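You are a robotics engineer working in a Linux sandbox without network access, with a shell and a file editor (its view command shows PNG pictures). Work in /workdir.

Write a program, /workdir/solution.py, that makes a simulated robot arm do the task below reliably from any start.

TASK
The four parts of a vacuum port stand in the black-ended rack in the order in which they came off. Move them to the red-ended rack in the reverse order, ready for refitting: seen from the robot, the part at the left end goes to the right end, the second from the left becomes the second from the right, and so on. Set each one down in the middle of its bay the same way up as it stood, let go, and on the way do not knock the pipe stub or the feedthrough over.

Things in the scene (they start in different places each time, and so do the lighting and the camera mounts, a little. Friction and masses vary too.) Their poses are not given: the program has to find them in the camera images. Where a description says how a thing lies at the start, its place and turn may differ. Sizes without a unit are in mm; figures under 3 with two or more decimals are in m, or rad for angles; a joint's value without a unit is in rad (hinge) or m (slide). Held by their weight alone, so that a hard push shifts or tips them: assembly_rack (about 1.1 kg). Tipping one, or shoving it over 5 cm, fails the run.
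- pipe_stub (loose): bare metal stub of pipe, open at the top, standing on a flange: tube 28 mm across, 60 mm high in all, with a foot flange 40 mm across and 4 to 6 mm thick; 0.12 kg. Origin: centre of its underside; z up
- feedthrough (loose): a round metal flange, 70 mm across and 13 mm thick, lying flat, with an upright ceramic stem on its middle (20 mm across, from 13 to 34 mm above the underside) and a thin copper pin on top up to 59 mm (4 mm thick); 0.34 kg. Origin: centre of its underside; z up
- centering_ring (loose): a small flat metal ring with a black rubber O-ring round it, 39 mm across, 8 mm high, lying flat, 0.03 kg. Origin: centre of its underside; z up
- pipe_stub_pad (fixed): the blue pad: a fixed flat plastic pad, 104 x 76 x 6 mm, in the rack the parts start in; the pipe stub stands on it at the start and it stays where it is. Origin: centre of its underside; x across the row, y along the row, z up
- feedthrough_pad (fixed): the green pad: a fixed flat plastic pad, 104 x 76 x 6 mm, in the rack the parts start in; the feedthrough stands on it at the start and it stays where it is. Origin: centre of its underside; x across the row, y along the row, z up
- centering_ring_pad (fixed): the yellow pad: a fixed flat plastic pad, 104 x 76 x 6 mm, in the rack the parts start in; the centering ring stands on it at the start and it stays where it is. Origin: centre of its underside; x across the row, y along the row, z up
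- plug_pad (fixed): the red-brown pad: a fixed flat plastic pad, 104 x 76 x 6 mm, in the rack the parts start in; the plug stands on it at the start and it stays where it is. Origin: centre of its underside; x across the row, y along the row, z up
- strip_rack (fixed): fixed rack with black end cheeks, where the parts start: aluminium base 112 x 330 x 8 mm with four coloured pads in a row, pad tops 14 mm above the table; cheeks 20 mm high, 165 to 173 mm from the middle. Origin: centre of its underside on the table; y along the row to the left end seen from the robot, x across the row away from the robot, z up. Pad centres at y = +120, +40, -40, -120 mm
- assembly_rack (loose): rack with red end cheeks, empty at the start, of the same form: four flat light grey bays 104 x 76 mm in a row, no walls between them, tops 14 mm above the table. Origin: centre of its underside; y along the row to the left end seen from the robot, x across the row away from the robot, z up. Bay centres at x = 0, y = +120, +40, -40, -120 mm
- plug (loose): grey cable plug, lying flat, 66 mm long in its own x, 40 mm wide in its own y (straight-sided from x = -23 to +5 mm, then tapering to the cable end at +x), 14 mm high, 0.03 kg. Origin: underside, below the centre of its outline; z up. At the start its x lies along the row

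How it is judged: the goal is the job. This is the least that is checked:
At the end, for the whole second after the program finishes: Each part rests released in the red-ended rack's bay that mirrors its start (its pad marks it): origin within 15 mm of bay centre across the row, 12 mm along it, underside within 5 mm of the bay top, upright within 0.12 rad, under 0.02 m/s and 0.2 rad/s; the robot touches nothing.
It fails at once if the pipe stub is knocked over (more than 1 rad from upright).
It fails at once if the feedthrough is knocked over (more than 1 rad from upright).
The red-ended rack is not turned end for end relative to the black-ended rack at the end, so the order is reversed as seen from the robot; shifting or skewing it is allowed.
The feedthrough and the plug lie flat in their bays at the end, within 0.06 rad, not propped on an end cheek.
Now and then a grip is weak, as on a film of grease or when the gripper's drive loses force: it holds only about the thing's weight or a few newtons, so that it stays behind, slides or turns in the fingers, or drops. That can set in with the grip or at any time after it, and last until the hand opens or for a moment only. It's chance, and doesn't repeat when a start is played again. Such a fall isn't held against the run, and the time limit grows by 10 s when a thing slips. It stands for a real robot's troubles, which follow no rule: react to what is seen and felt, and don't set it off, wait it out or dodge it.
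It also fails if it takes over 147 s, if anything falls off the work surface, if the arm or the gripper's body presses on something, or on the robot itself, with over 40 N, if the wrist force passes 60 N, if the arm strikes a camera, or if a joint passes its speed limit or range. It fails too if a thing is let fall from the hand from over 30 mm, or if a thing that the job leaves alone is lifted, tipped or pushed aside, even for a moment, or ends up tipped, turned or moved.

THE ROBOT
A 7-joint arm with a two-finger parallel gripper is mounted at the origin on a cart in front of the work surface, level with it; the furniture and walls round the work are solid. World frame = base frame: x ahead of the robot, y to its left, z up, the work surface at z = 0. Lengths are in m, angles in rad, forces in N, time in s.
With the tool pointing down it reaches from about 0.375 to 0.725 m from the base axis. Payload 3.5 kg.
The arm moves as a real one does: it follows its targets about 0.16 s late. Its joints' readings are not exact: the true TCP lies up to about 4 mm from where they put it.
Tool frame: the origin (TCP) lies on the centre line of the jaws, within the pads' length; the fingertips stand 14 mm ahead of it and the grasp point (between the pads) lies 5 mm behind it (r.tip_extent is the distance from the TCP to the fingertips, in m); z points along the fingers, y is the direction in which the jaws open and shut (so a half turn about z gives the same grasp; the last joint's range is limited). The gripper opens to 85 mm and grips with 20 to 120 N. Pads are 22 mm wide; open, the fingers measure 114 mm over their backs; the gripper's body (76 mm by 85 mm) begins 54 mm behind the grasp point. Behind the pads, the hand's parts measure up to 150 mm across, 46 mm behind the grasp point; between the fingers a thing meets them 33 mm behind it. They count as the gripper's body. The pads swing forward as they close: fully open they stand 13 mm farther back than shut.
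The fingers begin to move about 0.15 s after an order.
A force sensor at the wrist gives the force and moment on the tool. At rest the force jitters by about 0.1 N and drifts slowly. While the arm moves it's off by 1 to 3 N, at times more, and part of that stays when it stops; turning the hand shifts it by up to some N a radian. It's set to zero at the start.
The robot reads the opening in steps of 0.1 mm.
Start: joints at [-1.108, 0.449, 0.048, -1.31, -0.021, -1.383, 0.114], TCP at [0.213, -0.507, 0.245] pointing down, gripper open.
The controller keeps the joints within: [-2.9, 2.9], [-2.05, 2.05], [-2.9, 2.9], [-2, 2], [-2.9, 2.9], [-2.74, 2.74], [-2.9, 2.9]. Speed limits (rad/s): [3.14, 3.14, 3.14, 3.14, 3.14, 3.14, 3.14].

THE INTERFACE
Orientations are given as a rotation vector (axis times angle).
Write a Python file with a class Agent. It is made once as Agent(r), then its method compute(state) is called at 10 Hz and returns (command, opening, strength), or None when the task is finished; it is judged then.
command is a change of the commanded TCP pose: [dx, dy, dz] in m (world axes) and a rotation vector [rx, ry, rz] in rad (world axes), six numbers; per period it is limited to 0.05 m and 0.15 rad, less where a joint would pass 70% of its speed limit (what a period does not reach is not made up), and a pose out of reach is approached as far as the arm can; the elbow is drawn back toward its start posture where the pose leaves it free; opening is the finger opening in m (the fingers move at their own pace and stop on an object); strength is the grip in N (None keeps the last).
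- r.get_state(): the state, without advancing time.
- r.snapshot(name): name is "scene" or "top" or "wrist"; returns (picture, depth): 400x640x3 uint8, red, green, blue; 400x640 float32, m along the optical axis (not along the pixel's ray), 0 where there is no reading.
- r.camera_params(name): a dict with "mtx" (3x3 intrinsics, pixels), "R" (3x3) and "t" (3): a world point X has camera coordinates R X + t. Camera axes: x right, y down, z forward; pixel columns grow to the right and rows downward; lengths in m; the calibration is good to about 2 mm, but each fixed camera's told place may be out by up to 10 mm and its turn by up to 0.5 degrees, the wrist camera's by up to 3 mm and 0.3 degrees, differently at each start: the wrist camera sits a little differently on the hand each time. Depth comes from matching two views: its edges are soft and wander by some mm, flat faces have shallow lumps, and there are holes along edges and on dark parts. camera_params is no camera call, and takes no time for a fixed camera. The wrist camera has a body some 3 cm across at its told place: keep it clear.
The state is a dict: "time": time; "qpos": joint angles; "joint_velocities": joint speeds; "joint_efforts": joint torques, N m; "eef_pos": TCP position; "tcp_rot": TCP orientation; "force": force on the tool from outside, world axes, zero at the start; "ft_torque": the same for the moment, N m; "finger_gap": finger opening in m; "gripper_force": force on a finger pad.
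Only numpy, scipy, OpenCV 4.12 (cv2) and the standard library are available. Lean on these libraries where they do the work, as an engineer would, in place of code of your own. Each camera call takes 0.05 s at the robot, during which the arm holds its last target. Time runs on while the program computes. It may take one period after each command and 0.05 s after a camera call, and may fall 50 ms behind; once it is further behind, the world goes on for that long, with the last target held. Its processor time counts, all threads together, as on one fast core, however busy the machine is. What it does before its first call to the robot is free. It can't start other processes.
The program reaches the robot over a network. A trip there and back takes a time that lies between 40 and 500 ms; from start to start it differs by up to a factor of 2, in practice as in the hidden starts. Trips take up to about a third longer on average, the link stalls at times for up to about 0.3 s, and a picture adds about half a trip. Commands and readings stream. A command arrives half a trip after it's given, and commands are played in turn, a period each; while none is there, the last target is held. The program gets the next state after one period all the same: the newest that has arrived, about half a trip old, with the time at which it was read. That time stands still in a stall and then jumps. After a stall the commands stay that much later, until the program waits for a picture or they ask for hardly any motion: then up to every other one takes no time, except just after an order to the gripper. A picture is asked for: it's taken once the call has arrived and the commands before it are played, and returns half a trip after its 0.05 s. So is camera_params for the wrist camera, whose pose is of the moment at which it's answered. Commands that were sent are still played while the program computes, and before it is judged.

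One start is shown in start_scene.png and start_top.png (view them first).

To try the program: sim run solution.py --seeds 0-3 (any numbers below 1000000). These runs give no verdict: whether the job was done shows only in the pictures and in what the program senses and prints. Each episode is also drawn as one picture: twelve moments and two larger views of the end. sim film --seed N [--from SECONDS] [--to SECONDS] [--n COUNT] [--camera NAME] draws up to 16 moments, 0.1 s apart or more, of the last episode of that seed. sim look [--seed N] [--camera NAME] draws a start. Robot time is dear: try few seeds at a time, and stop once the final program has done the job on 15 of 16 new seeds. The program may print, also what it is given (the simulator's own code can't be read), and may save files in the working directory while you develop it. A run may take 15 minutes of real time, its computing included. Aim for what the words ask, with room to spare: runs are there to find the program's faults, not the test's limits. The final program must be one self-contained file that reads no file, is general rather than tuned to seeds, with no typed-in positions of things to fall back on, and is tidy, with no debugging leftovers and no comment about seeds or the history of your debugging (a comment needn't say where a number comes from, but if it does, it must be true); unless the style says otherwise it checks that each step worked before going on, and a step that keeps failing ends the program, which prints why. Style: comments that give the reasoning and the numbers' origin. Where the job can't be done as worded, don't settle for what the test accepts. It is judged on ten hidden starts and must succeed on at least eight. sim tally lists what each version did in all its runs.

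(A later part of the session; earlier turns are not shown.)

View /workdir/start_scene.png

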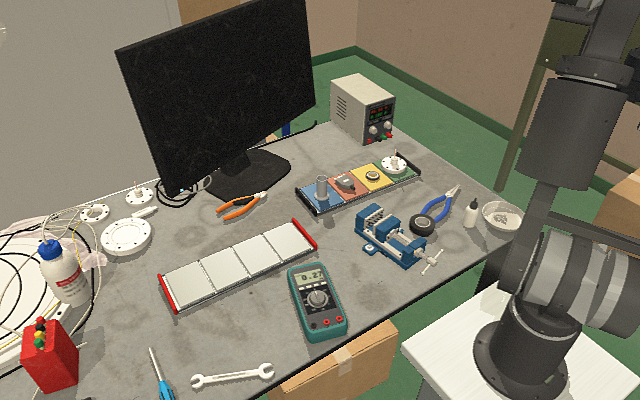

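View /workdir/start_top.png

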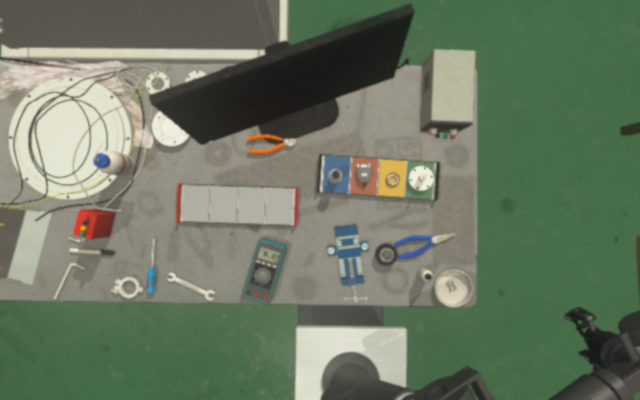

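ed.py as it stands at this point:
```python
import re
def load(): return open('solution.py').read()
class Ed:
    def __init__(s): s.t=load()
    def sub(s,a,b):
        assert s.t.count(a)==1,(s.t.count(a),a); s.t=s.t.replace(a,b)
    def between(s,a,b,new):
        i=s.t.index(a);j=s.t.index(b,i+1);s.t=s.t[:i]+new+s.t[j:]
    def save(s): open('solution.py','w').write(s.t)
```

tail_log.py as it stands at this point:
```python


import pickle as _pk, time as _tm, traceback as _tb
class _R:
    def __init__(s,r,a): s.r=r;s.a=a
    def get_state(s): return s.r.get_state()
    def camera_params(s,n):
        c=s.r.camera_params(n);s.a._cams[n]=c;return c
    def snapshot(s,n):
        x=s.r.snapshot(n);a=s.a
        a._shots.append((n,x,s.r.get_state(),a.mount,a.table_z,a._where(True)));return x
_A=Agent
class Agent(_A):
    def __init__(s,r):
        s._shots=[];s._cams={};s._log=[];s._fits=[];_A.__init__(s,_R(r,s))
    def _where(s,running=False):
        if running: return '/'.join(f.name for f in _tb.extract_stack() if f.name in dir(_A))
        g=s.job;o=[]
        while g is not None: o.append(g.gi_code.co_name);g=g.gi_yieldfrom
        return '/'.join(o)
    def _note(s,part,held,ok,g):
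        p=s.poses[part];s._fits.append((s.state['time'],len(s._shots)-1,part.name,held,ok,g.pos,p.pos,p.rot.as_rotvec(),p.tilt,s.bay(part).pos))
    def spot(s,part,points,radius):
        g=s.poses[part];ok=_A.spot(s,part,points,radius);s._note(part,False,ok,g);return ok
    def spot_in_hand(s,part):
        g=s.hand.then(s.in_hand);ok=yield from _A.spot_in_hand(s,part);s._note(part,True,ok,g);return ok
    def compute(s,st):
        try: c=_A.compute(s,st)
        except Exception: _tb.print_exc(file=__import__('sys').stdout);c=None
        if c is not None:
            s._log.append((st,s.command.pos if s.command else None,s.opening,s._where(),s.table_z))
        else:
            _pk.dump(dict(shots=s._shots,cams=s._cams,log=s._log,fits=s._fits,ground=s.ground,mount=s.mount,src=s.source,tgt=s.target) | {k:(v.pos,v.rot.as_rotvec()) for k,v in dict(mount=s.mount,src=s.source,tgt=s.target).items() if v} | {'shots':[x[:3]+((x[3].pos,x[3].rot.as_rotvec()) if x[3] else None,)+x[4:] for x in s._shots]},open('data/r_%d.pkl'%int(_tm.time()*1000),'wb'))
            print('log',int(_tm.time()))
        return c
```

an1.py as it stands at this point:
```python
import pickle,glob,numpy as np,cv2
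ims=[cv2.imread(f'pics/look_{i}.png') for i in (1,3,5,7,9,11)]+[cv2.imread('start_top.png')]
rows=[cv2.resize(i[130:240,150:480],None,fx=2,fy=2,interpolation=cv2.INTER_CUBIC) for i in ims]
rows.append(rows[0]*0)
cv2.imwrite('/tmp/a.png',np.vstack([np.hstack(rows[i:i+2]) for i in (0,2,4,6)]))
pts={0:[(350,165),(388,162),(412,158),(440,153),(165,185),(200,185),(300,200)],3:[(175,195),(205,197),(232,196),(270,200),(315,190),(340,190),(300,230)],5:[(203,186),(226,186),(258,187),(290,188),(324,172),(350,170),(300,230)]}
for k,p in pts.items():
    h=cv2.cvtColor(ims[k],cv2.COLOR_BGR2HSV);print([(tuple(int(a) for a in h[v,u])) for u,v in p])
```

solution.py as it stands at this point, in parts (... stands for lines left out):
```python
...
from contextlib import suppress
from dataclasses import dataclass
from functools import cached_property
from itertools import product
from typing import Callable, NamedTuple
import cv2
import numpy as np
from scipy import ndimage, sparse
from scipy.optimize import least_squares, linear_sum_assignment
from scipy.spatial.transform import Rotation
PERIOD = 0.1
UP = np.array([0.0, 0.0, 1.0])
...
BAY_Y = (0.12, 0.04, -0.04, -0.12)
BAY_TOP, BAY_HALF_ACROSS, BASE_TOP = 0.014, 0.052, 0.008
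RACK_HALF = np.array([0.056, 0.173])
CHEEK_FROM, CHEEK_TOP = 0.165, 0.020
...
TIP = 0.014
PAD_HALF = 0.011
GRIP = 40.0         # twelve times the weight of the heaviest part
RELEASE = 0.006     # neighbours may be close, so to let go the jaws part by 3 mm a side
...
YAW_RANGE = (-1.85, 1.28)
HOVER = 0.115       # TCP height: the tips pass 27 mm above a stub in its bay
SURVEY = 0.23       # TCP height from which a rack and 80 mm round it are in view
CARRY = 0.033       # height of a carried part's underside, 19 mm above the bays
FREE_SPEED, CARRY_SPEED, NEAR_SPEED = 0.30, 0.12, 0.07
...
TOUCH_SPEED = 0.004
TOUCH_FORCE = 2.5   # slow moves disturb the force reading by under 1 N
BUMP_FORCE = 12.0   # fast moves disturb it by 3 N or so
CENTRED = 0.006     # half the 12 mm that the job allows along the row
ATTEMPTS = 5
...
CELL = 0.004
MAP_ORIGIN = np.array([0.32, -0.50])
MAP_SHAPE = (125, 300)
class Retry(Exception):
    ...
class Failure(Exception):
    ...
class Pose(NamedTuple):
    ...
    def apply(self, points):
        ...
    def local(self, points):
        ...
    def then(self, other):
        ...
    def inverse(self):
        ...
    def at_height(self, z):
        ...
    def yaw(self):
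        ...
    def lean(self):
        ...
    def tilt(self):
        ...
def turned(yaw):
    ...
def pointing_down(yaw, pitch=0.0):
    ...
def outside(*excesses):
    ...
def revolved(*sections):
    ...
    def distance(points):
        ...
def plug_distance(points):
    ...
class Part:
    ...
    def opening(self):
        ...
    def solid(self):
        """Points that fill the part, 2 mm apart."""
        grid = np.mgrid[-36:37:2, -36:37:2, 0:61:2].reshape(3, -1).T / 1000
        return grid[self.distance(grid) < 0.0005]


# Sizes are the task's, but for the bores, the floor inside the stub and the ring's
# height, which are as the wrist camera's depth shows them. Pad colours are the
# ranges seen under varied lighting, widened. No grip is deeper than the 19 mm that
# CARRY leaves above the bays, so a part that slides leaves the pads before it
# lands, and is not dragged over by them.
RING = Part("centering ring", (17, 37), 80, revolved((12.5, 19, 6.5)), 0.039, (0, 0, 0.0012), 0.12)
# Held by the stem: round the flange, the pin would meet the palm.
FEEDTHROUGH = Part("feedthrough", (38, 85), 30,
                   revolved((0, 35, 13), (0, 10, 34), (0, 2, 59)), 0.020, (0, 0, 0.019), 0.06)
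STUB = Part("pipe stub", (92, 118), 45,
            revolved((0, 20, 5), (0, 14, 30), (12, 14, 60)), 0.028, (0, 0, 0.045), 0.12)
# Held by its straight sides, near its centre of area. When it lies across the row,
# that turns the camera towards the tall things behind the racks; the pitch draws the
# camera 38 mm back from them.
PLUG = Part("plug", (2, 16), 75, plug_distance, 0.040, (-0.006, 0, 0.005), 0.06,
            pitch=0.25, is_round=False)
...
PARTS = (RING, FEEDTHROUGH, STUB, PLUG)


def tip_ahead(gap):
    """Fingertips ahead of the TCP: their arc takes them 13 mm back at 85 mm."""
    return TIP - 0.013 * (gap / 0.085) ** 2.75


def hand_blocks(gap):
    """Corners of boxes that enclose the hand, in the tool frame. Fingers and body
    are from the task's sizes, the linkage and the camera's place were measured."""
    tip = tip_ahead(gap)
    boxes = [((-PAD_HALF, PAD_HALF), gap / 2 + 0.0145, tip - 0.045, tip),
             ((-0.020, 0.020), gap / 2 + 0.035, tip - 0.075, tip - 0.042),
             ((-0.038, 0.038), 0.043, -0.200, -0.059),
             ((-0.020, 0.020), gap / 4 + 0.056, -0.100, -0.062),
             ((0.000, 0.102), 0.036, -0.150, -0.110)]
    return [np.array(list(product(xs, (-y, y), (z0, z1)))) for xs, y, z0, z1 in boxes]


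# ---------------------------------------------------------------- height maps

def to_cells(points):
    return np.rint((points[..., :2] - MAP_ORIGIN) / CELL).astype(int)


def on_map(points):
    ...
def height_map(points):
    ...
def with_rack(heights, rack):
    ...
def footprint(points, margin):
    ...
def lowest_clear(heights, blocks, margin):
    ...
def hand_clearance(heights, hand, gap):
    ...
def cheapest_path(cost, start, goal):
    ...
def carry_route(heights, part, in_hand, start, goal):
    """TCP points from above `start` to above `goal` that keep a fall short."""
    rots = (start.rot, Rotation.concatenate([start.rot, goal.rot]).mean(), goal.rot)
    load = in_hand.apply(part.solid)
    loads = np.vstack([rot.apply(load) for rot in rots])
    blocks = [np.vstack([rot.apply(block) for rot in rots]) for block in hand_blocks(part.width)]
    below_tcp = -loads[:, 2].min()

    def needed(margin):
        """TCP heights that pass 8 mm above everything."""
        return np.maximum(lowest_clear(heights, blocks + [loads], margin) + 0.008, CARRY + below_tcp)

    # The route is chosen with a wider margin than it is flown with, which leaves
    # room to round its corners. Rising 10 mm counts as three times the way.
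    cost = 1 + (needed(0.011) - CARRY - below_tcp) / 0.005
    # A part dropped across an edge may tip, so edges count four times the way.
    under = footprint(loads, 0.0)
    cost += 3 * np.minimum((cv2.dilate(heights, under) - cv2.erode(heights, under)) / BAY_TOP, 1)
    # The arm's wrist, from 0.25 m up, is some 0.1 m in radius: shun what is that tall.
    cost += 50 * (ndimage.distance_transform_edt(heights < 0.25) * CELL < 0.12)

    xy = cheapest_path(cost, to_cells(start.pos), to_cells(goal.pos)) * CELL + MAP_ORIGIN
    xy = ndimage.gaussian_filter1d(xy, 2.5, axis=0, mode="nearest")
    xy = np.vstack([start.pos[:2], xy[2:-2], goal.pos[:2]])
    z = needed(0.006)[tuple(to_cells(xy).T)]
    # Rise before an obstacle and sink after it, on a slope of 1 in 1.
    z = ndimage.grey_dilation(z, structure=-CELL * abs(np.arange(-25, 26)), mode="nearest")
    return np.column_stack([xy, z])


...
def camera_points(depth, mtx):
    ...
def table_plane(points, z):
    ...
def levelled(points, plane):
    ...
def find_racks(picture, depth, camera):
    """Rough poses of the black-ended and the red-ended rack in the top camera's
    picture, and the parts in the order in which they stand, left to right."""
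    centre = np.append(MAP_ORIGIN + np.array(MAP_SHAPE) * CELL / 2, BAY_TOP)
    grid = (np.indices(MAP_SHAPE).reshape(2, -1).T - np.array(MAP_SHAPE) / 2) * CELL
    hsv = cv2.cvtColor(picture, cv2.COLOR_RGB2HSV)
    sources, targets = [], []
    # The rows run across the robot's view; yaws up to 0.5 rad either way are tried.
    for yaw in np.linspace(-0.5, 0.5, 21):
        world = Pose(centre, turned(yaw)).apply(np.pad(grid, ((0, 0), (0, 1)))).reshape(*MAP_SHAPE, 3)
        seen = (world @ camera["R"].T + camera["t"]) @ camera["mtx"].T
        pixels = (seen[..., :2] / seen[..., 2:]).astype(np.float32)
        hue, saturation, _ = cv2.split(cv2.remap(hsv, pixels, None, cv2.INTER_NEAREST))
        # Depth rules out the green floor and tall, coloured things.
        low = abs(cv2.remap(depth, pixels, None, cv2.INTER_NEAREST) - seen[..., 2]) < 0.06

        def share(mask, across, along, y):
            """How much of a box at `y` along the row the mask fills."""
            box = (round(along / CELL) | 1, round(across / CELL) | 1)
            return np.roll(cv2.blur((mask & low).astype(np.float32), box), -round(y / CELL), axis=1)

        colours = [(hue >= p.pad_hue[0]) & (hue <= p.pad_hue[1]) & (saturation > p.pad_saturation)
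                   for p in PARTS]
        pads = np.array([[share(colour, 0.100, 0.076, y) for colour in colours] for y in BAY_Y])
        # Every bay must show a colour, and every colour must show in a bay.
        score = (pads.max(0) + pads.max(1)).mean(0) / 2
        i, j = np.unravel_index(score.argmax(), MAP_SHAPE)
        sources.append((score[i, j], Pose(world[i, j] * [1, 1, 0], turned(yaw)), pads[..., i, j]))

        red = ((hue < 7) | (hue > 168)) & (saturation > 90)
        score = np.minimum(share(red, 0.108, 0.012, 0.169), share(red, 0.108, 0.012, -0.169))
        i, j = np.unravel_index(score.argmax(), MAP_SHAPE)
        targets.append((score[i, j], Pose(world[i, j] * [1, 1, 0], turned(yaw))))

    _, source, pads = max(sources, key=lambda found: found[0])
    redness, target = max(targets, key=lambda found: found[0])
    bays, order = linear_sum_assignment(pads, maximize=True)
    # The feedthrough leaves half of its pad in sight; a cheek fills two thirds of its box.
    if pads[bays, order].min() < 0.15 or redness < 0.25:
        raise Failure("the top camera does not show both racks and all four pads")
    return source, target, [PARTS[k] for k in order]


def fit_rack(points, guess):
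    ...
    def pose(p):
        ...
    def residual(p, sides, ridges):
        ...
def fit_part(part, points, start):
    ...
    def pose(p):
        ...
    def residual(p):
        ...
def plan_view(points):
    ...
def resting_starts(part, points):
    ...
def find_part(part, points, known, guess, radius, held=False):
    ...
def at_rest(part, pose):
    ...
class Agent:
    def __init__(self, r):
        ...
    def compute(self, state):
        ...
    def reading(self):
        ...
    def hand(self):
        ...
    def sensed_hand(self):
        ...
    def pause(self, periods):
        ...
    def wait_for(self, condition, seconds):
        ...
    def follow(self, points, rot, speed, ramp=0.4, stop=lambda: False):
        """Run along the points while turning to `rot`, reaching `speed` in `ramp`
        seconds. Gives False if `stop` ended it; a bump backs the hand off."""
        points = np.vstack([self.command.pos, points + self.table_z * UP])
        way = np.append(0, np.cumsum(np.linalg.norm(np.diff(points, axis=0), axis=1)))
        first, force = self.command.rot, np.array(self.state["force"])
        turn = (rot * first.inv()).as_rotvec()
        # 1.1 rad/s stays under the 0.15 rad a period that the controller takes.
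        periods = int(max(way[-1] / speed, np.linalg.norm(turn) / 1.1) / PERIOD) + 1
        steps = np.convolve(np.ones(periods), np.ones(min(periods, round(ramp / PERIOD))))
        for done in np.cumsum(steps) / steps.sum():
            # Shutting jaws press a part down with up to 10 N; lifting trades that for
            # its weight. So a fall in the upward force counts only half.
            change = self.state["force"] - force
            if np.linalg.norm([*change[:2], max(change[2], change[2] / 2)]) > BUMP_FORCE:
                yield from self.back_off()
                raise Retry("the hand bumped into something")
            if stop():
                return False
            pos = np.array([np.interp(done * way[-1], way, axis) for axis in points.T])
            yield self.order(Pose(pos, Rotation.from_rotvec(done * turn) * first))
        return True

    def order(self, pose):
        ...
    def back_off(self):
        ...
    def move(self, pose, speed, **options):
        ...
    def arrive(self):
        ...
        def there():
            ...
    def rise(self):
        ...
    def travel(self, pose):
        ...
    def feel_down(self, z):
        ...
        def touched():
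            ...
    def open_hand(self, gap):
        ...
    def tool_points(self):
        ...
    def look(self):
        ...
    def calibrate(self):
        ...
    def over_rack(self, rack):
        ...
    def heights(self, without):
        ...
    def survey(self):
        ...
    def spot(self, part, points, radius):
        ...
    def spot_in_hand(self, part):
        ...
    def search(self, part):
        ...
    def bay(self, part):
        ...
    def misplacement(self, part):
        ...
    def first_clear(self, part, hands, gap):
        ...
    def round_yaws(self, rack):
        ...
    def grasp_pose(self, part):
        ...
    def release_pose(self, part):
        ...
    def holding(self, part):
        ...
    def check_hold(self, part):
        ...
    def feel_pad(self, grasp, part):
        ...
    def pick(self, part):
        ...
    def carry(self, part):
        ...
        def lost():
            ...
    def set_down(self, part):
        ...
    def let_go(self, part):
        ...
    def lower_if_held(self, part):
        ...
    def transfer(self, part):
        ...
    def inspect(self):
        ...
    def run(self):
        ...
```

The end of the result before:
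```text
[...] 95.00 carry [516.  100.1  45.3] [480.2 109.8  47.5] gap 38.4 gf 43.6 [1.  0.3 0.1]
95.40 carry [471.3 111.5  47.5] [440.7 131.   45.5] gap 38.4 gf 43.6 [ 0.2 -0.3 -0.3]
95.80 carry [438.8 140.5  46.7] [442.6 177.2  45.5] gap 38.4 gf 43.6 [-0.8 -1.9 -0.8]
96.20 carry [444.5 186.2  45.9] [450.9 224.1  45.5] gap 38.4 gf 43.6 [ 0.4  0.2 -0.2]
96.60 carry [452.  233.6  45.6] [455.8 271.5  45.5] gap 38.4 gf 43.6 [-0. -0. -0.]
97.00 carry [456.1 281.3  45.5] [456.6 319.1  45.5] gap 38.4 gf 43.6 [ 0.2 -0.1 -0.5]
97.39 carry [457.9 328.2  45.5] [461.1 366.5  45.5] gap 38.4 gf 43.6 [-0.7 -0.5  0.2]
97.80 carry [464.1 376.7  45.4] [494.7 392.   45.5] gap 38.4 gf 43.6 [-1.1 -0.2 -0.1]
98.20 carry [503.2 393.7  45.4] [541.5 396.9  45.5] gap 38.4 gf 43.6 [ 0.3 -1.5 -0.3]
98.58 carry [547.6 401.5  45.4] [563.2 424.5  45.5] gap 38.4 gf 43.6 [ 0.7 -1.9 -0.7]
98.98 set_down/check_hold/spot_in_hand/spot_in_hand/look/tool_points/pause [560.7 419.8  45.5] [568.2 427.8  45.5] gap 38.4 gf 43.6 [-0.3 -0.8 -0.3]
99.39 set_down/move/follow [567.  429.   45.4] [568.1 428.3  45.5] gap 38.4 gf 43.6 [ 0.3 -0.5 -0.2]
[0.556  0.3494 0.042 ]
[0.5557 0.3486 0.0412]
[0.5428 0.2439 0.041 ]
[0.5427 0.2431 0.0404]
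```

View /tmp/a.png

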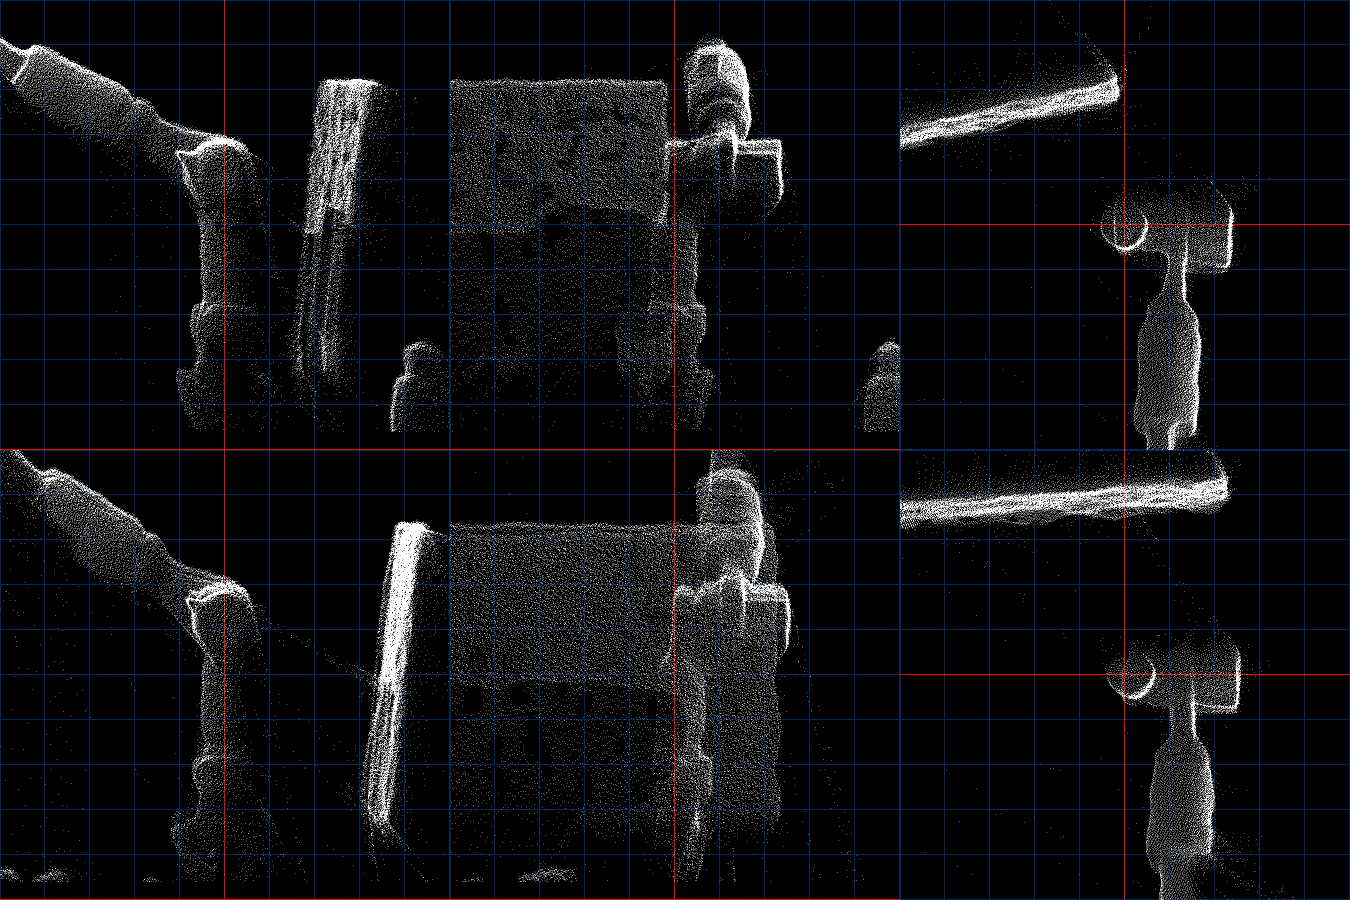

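```bash
cd /workdir; cat > e5.py <<'E'
from ed import *
e=Ed()
e.sub('(0, 0, 0.045), 0.12','(0, 0, 0.047), 0.12')
e.sub('with up to 10 N','with up to 14 N')
e.between('def hand_blocks','# ---------------------------------------------------------------- height maps','''def hand_blocks(gap):
    """Corners of boxes that enclose the hand, in the tool frame. Fingers and body
    are from the task's sizes; the linkage, the camera's place and the wrist were measured."""
    tip = tip_ahead(gap)
    # Each is (range in x, half the width in y, range in z).
    boxes = [((-PAD_HALF, PAD_HALF), gap / 2 + 0.0145, (tip - 0.045, tip)),     # fingers
             ((-0.020, 0.020), gap / 2 + 0.035, (tip - 0.075, tip - 0.042)),    # lower linkage
             ((-0.020, 0.020), gap / 4 + 0.056, (-0.100, -0.062)),              # upper linkage
             ((-0.043, 0.043), 0.043, (-0.350, -0.059)),                        # body and wrist
             ((0.000, 0.102), 0.036, (-0.150, -0.110))]                         # camera
    return [np.array(list(product(xs, (-y, y), zs))) for xs, y, zs in boxes]


''')
e.sub("# The arm's wrist, from 0.25 m up, is some 0.1 m in radius: shun what is that tall.","# From 0.25 m up, the arm's wrist juts out 0.12 m to one side: shun what is that tall.")
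e.save()
t=open('tail_log.py').read().replace("a._shots.append((n,x,","a._shots.append((n,(x[0][::2,::2].copy(),x[1].astype('f2')),")
open('tail_log.py','w').write(t)
E
python3 e5.py; mkdir -p /tmp/looks; for s in $(seq 100 159); do p=$(sim look --seed $s --camera top | sed 's/picture: //'); mv $p /tmp/looks/$s.png; done
cat > off3.py <<'E'
import pickle,glob,numpy as np,cv2
src=open('solution.py').read().replace("    return source, target, [PARTS","    print('%.2f %.2f'%(pads[bays, order].min(),redness),end=' ')\n    return source, target, [PARTS");exec(src)
D=pickle.load(open(sorted(glob.glob('data/p0*'))[0],'rb'));c=D['top'][2]
v,u=np.indices((400,640));K=c['mtx'];ray=np.dstack([(u-K[0,2])/K[0,0],(v-K[1,2])/K[1,1],u*0+1])@c['R'];o=-c['R'].T@c['t'];dep=(-o[2]/ray[...,2]).astype('f4')
np.set_printoptions(precision=3,suppress=True)
tiles=[]
for f in sorted(glob.glob('/tmp/looks/*')):
    im=cv2.imread(f);print(f[-7:-4],end=' ')
    try:
        s,t,row=find_racks(im[...,::-1].copy(),dep,c);print(s.pos[:2],'%.2f'%s.yaw,t.pos[:2],'%.2f'%t.yaw,[p.name[:4] for p in row])
        for r in(s,t):
            for y,p in zip(BAY_Y,row):
                q=K@(c['R']@r.apply([0.04,y,.014])+c['t']);cv2.putText(im,p.name[1] if r is s else 'o',(int(q[0]/q[2])-4,int(q[1]/q[2])-8),0,.45,(255,0,255),1)
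    except Failure as e: print(e)
    tiles.append(im[120:240,150:480])
cv2.imwrite('/tmp/a.png',np.vstack([np.hstack(tiles[i:i+5]) for i in range(0,60,5)]))
E
python3 off3.py
```

View /tmp/a.png

```text
100 0.40 0.68 [0.553 0.325] -0.15 [ 0.58  -0.136] 0.10 ['cent', 'pipe', 'feed', 'plug']
101 0.41 0.54 [ 0.584 -0.096] 0.00 [0.495 0.342] -0.15 ['plug', 'feed', 'cent', 'pipe']
102 0.44 0.52 [0.519 0.251] -0.05 [ 0.623 -0.19 ] 0.05 ['pipe', 'feed', 'plug', 'cent']
103 0.43 0.59 [ 0.556 -0.145] 0.05 [0.524 0.26 ] 0.00 ['pipe', 'plug', 'feed', 'cent']
104 the top camera does not show both racks and all four pads
105 0.41 0.53 [0.504 0.352] 0.00 [ 0.608 -0.172] 0.00 ['plug', 'pipe', 'cent', 'feed']
106 0.73 0.42 [ 0.563 -0.236] -0.05 [0.535 0.299] -0.20 ['pipe', 'plug', 'cent', 'feed']
107 0.43 0.49 [0.524 0.254] 0.05 [ 0.561 -0.146] 0.10 ['cent', 'plug', 'feed', 'pipe']
108 0.41 0.41 [0.571 0.289] -0.10 [ 0.556 -0.152] 0.00 ['pipe', 'plug', 'cent', 'feed']
109 0.42 0.27 [ 0.568 -0.105] -0.10 [0.541 0.362] -0.05 ['cent', 'feed', 'pipe', 'plug']
110 0.45 0.57 [ 0.522 -0.098] -0.05 [0.536 0.296] 0.00 ['pipe', 'feed', 'cent', 'plug']
111 0.38 0.33 [0.486 0.288] 0.05 [ 0.554 -0.119] 0.10 ['cent', 'feed', 'plug', 'pipe']
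112 0.45 0.54 [0.498 0.277] -0.15 [ 0.515 -0.154] -0.05 ['cent', 'plug', 'pipe', 'feed']
113 0.39 0.58 [0.548 0.228] 0.00 [ 0.555 -0.152] -0.10 ['feed', 'cent', 'plug', 'pipe']
114 0.44 0.47 [ 0.564 -0.064] 0.00 [0.516 0.328] 0.00 ['cent', 'feed', 'plug', 'pipe']
115 the top camera does not show both racks and all four pads
116 0.40 0.36 [0.52  0.346] 0.05 [ 0.574 -0.118] -0.10 ['plug', 'pipe', 'cent', 'feed']
117 0.41 0.60 [0.552 0.299] -0.10 [ 0.559 -0.093] -0.15 ['feed', 'cent', 'pipe', 'plug']
118 0.43 0.56 [ 0.541 -0.134] -0.15 [0.531 0.321] 0.15 ['plug', 'cent', 'feed', 'pipe']
119 0.38 0.64 [0.545 0.275] -0.10 [ 0.551 -0.144] -0.15 ['cent', 'pipe', 'plug', 'feed']
120 0.43 0.58 [0.544 0.26 ] 0.00 [ 0.592 -0.137] -0.05 ['plug', 'cent', 'feed', 'pipe']
121 0.44 0.64 [0.52  0.336] 0.00 [ 0.56  -0.144] 0.00 ['feed', 'cent', 'plug', 'pipe']
122 0.41 0.42 [0.56  0.338] -0.10 [ 0.579 -0.12 ] -0.15 ['pipe', 'cent', 'plug', 'feed']
123 0.42 0.63 [ 0.549 -0.107] -0.15 [0.543 0.306] -0.15 ['plug', 'pipe', 'cent', 'feed']
124 0.46 0.52 [ 0.582 -0.18 ] 0.05 [0.53  0.302] 0.05 ['plug', 'pipe', 'feed', 'cent']
125 the top camera does not show both racks and all four pads
126 0.41 0.52 [0.541 0.302] 0.15 [ 0.582 -0.13 ] 0.20 ['cent', 'plug', 'feed', 'pipe']
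127 0.44 0.40 [0.503 0.266] 0.10 [ 0.564 -0.172] 0.00 ['plug', 'pipe', 'feed', 'cent']
128 0.44 0.33 [ 0.581 -0.117] -0.05 [0.543 0.275] 0.05 ['pipe', 'feed', 'plug', 'cent']
129 the top camera does not show both racks and all four pads
130 the top camera does not show both racks and all four pads
131 0.42 0.70 [0.545 0.298] -0.15 [ 0.548 -0.131] -0.05 ['plug', 'pipe', 'cent', 'feed']
132 0.43 0.53 [ 0.579 -0.112] 0.05 [0.516 0.284] 0.00 ['cent', 'pipe', 'plug', 'feed']
133 0.46 0.78 [0.54  0.292] 0.00 [ 0.547 -0.135] 0.10 ['feed', 'cent', 'plug', 'pipe']
134 0.42 0.47 [ 0.543 -0.13 ] 0.05 [0.548 0.259] 0.05 ['cent', 'plug', 'feed', 'pipe']
135 0.38 0.68 [0.542 0.278] 0.10 [ 0.548 -0.135] -0.10 ['plug', 'cent', 'pipe', 'feed']
136 0.41 0.57 [0.51  0.283] -0.10 [ 0.573 -0.111] -0.15 ['feed', 'cent', 'pipe', 'plug']
137 0.43 0.46 [0.562 0.22 ] 0.05 [ 0.588 -0.176] 0.00 ['pipe', 'cent', 'feed', 'plug']
138 0.39 0.57 [0.548 0.303] 0.10 [ 0.564 -0.138] -0.15 ['feed', 'cent', 'plug', 'pipe']
139 0.41 0.52 [0.495 0.262] -0.20 [ 0.567 -0.153] -0.10 ['feed', 'pipe', 'cent', 'plug']
140 0.45 0.41 [0.542 0.302] -0.15 [ 0.598 -0.131] -0.15 ['pipe', 'feed', 'plug', 'cent']
141 0.39 0.46 [ 0.553 -0.108] -0.15 [0.524 0.347] -0.05 ['cent', 'feed', 'plug', 'pipe']
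142 0.44 0.35 [ 0.549 -0.115] 0.10 [0.524 0.306] -0.10 ['feed', 'cent', 'plug', 'pipe']
143 0.47 0.72 [0.511 0.277] 0.05 [ 0.61  -0.161] -0.10 ['cent', 'pipe', 'feed', 'plug']
144 0.40 0.48 [ 0.546 -0.123] -0.15 [0.547 0.275] 0.05 ['cent', 'plug', 'feed', 'pipe']
145 0.42 0.63 [0.57  0.331] -0.15 [ 0.608 -0.056] 0.00 ['plug', 'pipe', 'feed', 'cent']
146 0.41 0.73 [0.538 0.284] -0.10 [ 0.572 -0.136] 0.05 ['cent', 'plug', 'pipe', 'feed']
147 0.45 0.30 [ 0.524 -0.116] 0.00 [0.509 0.327] 0.10 ['cent', 'plug', 'feed', 'pipe']
148 0.39 0.60 [ 0.552 -0.08 ] 0.00 [0.561 0.32 ] -0.15 ['pipe', 'feed', 'plug', 'cent']
149 0.40 0.49 [0.512 0.244] 0.00 [ 0.556 -0.145] 0.05 ['feed', 'cent', 'plug', 'pipe']
150 0.44 0.49 [0.522 0.303] -0.05 [ 0.579 -0.086] -0.20 ['cent', 'pipe', 'plug', 'feed']
151 0.44 0.44 [ 0.568 -0.164] 0.00 [0.516 0.25 ] 0.05 ['pipe', 'cent', 'plug', 'feed']
152 0.40 0.36 [ 0.592 -0.088] 0.00 [0.56 0.34] -0.15 ['plug', 'pipe', 'cent', 'feed']
153 0.43 0.65 [0.55  0.307] 0.05 [ 0.543 -0.087] -0.05 ['feed', 'cent', 'plug', 'pipe']
154 0.42 0.67 [0.505 0.3  ] -0.15 [ 0.549 -0.107] 0.10 ['feed', 'pipe', 'plug', 'cent']
155 0.38 0.40 [0.538 0.386] -0.05 [ 0.556 -0.132] 0.00 ['pipe', 'plug', 'feed', 'cent']
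156 0.39 0.72 [ 0.588 -0.117] -0.15 [0.54  0.312] 0.00 ['plug', 'pipe', 'feed', 'cent']
157 0.60 0.40 [ 0.559 -0.226] -0.15 [0.514 0.375] -0.05 ['pipe', 'cent', 'plug', 'feed']
158 0.45 0.57 [ 0.527 -0.078] -0.05 [0.531 0.309] 0.10 ['feed', 'cent', 'pipe', 'plug']
159 the top camera does not show both racks and all four pads
```

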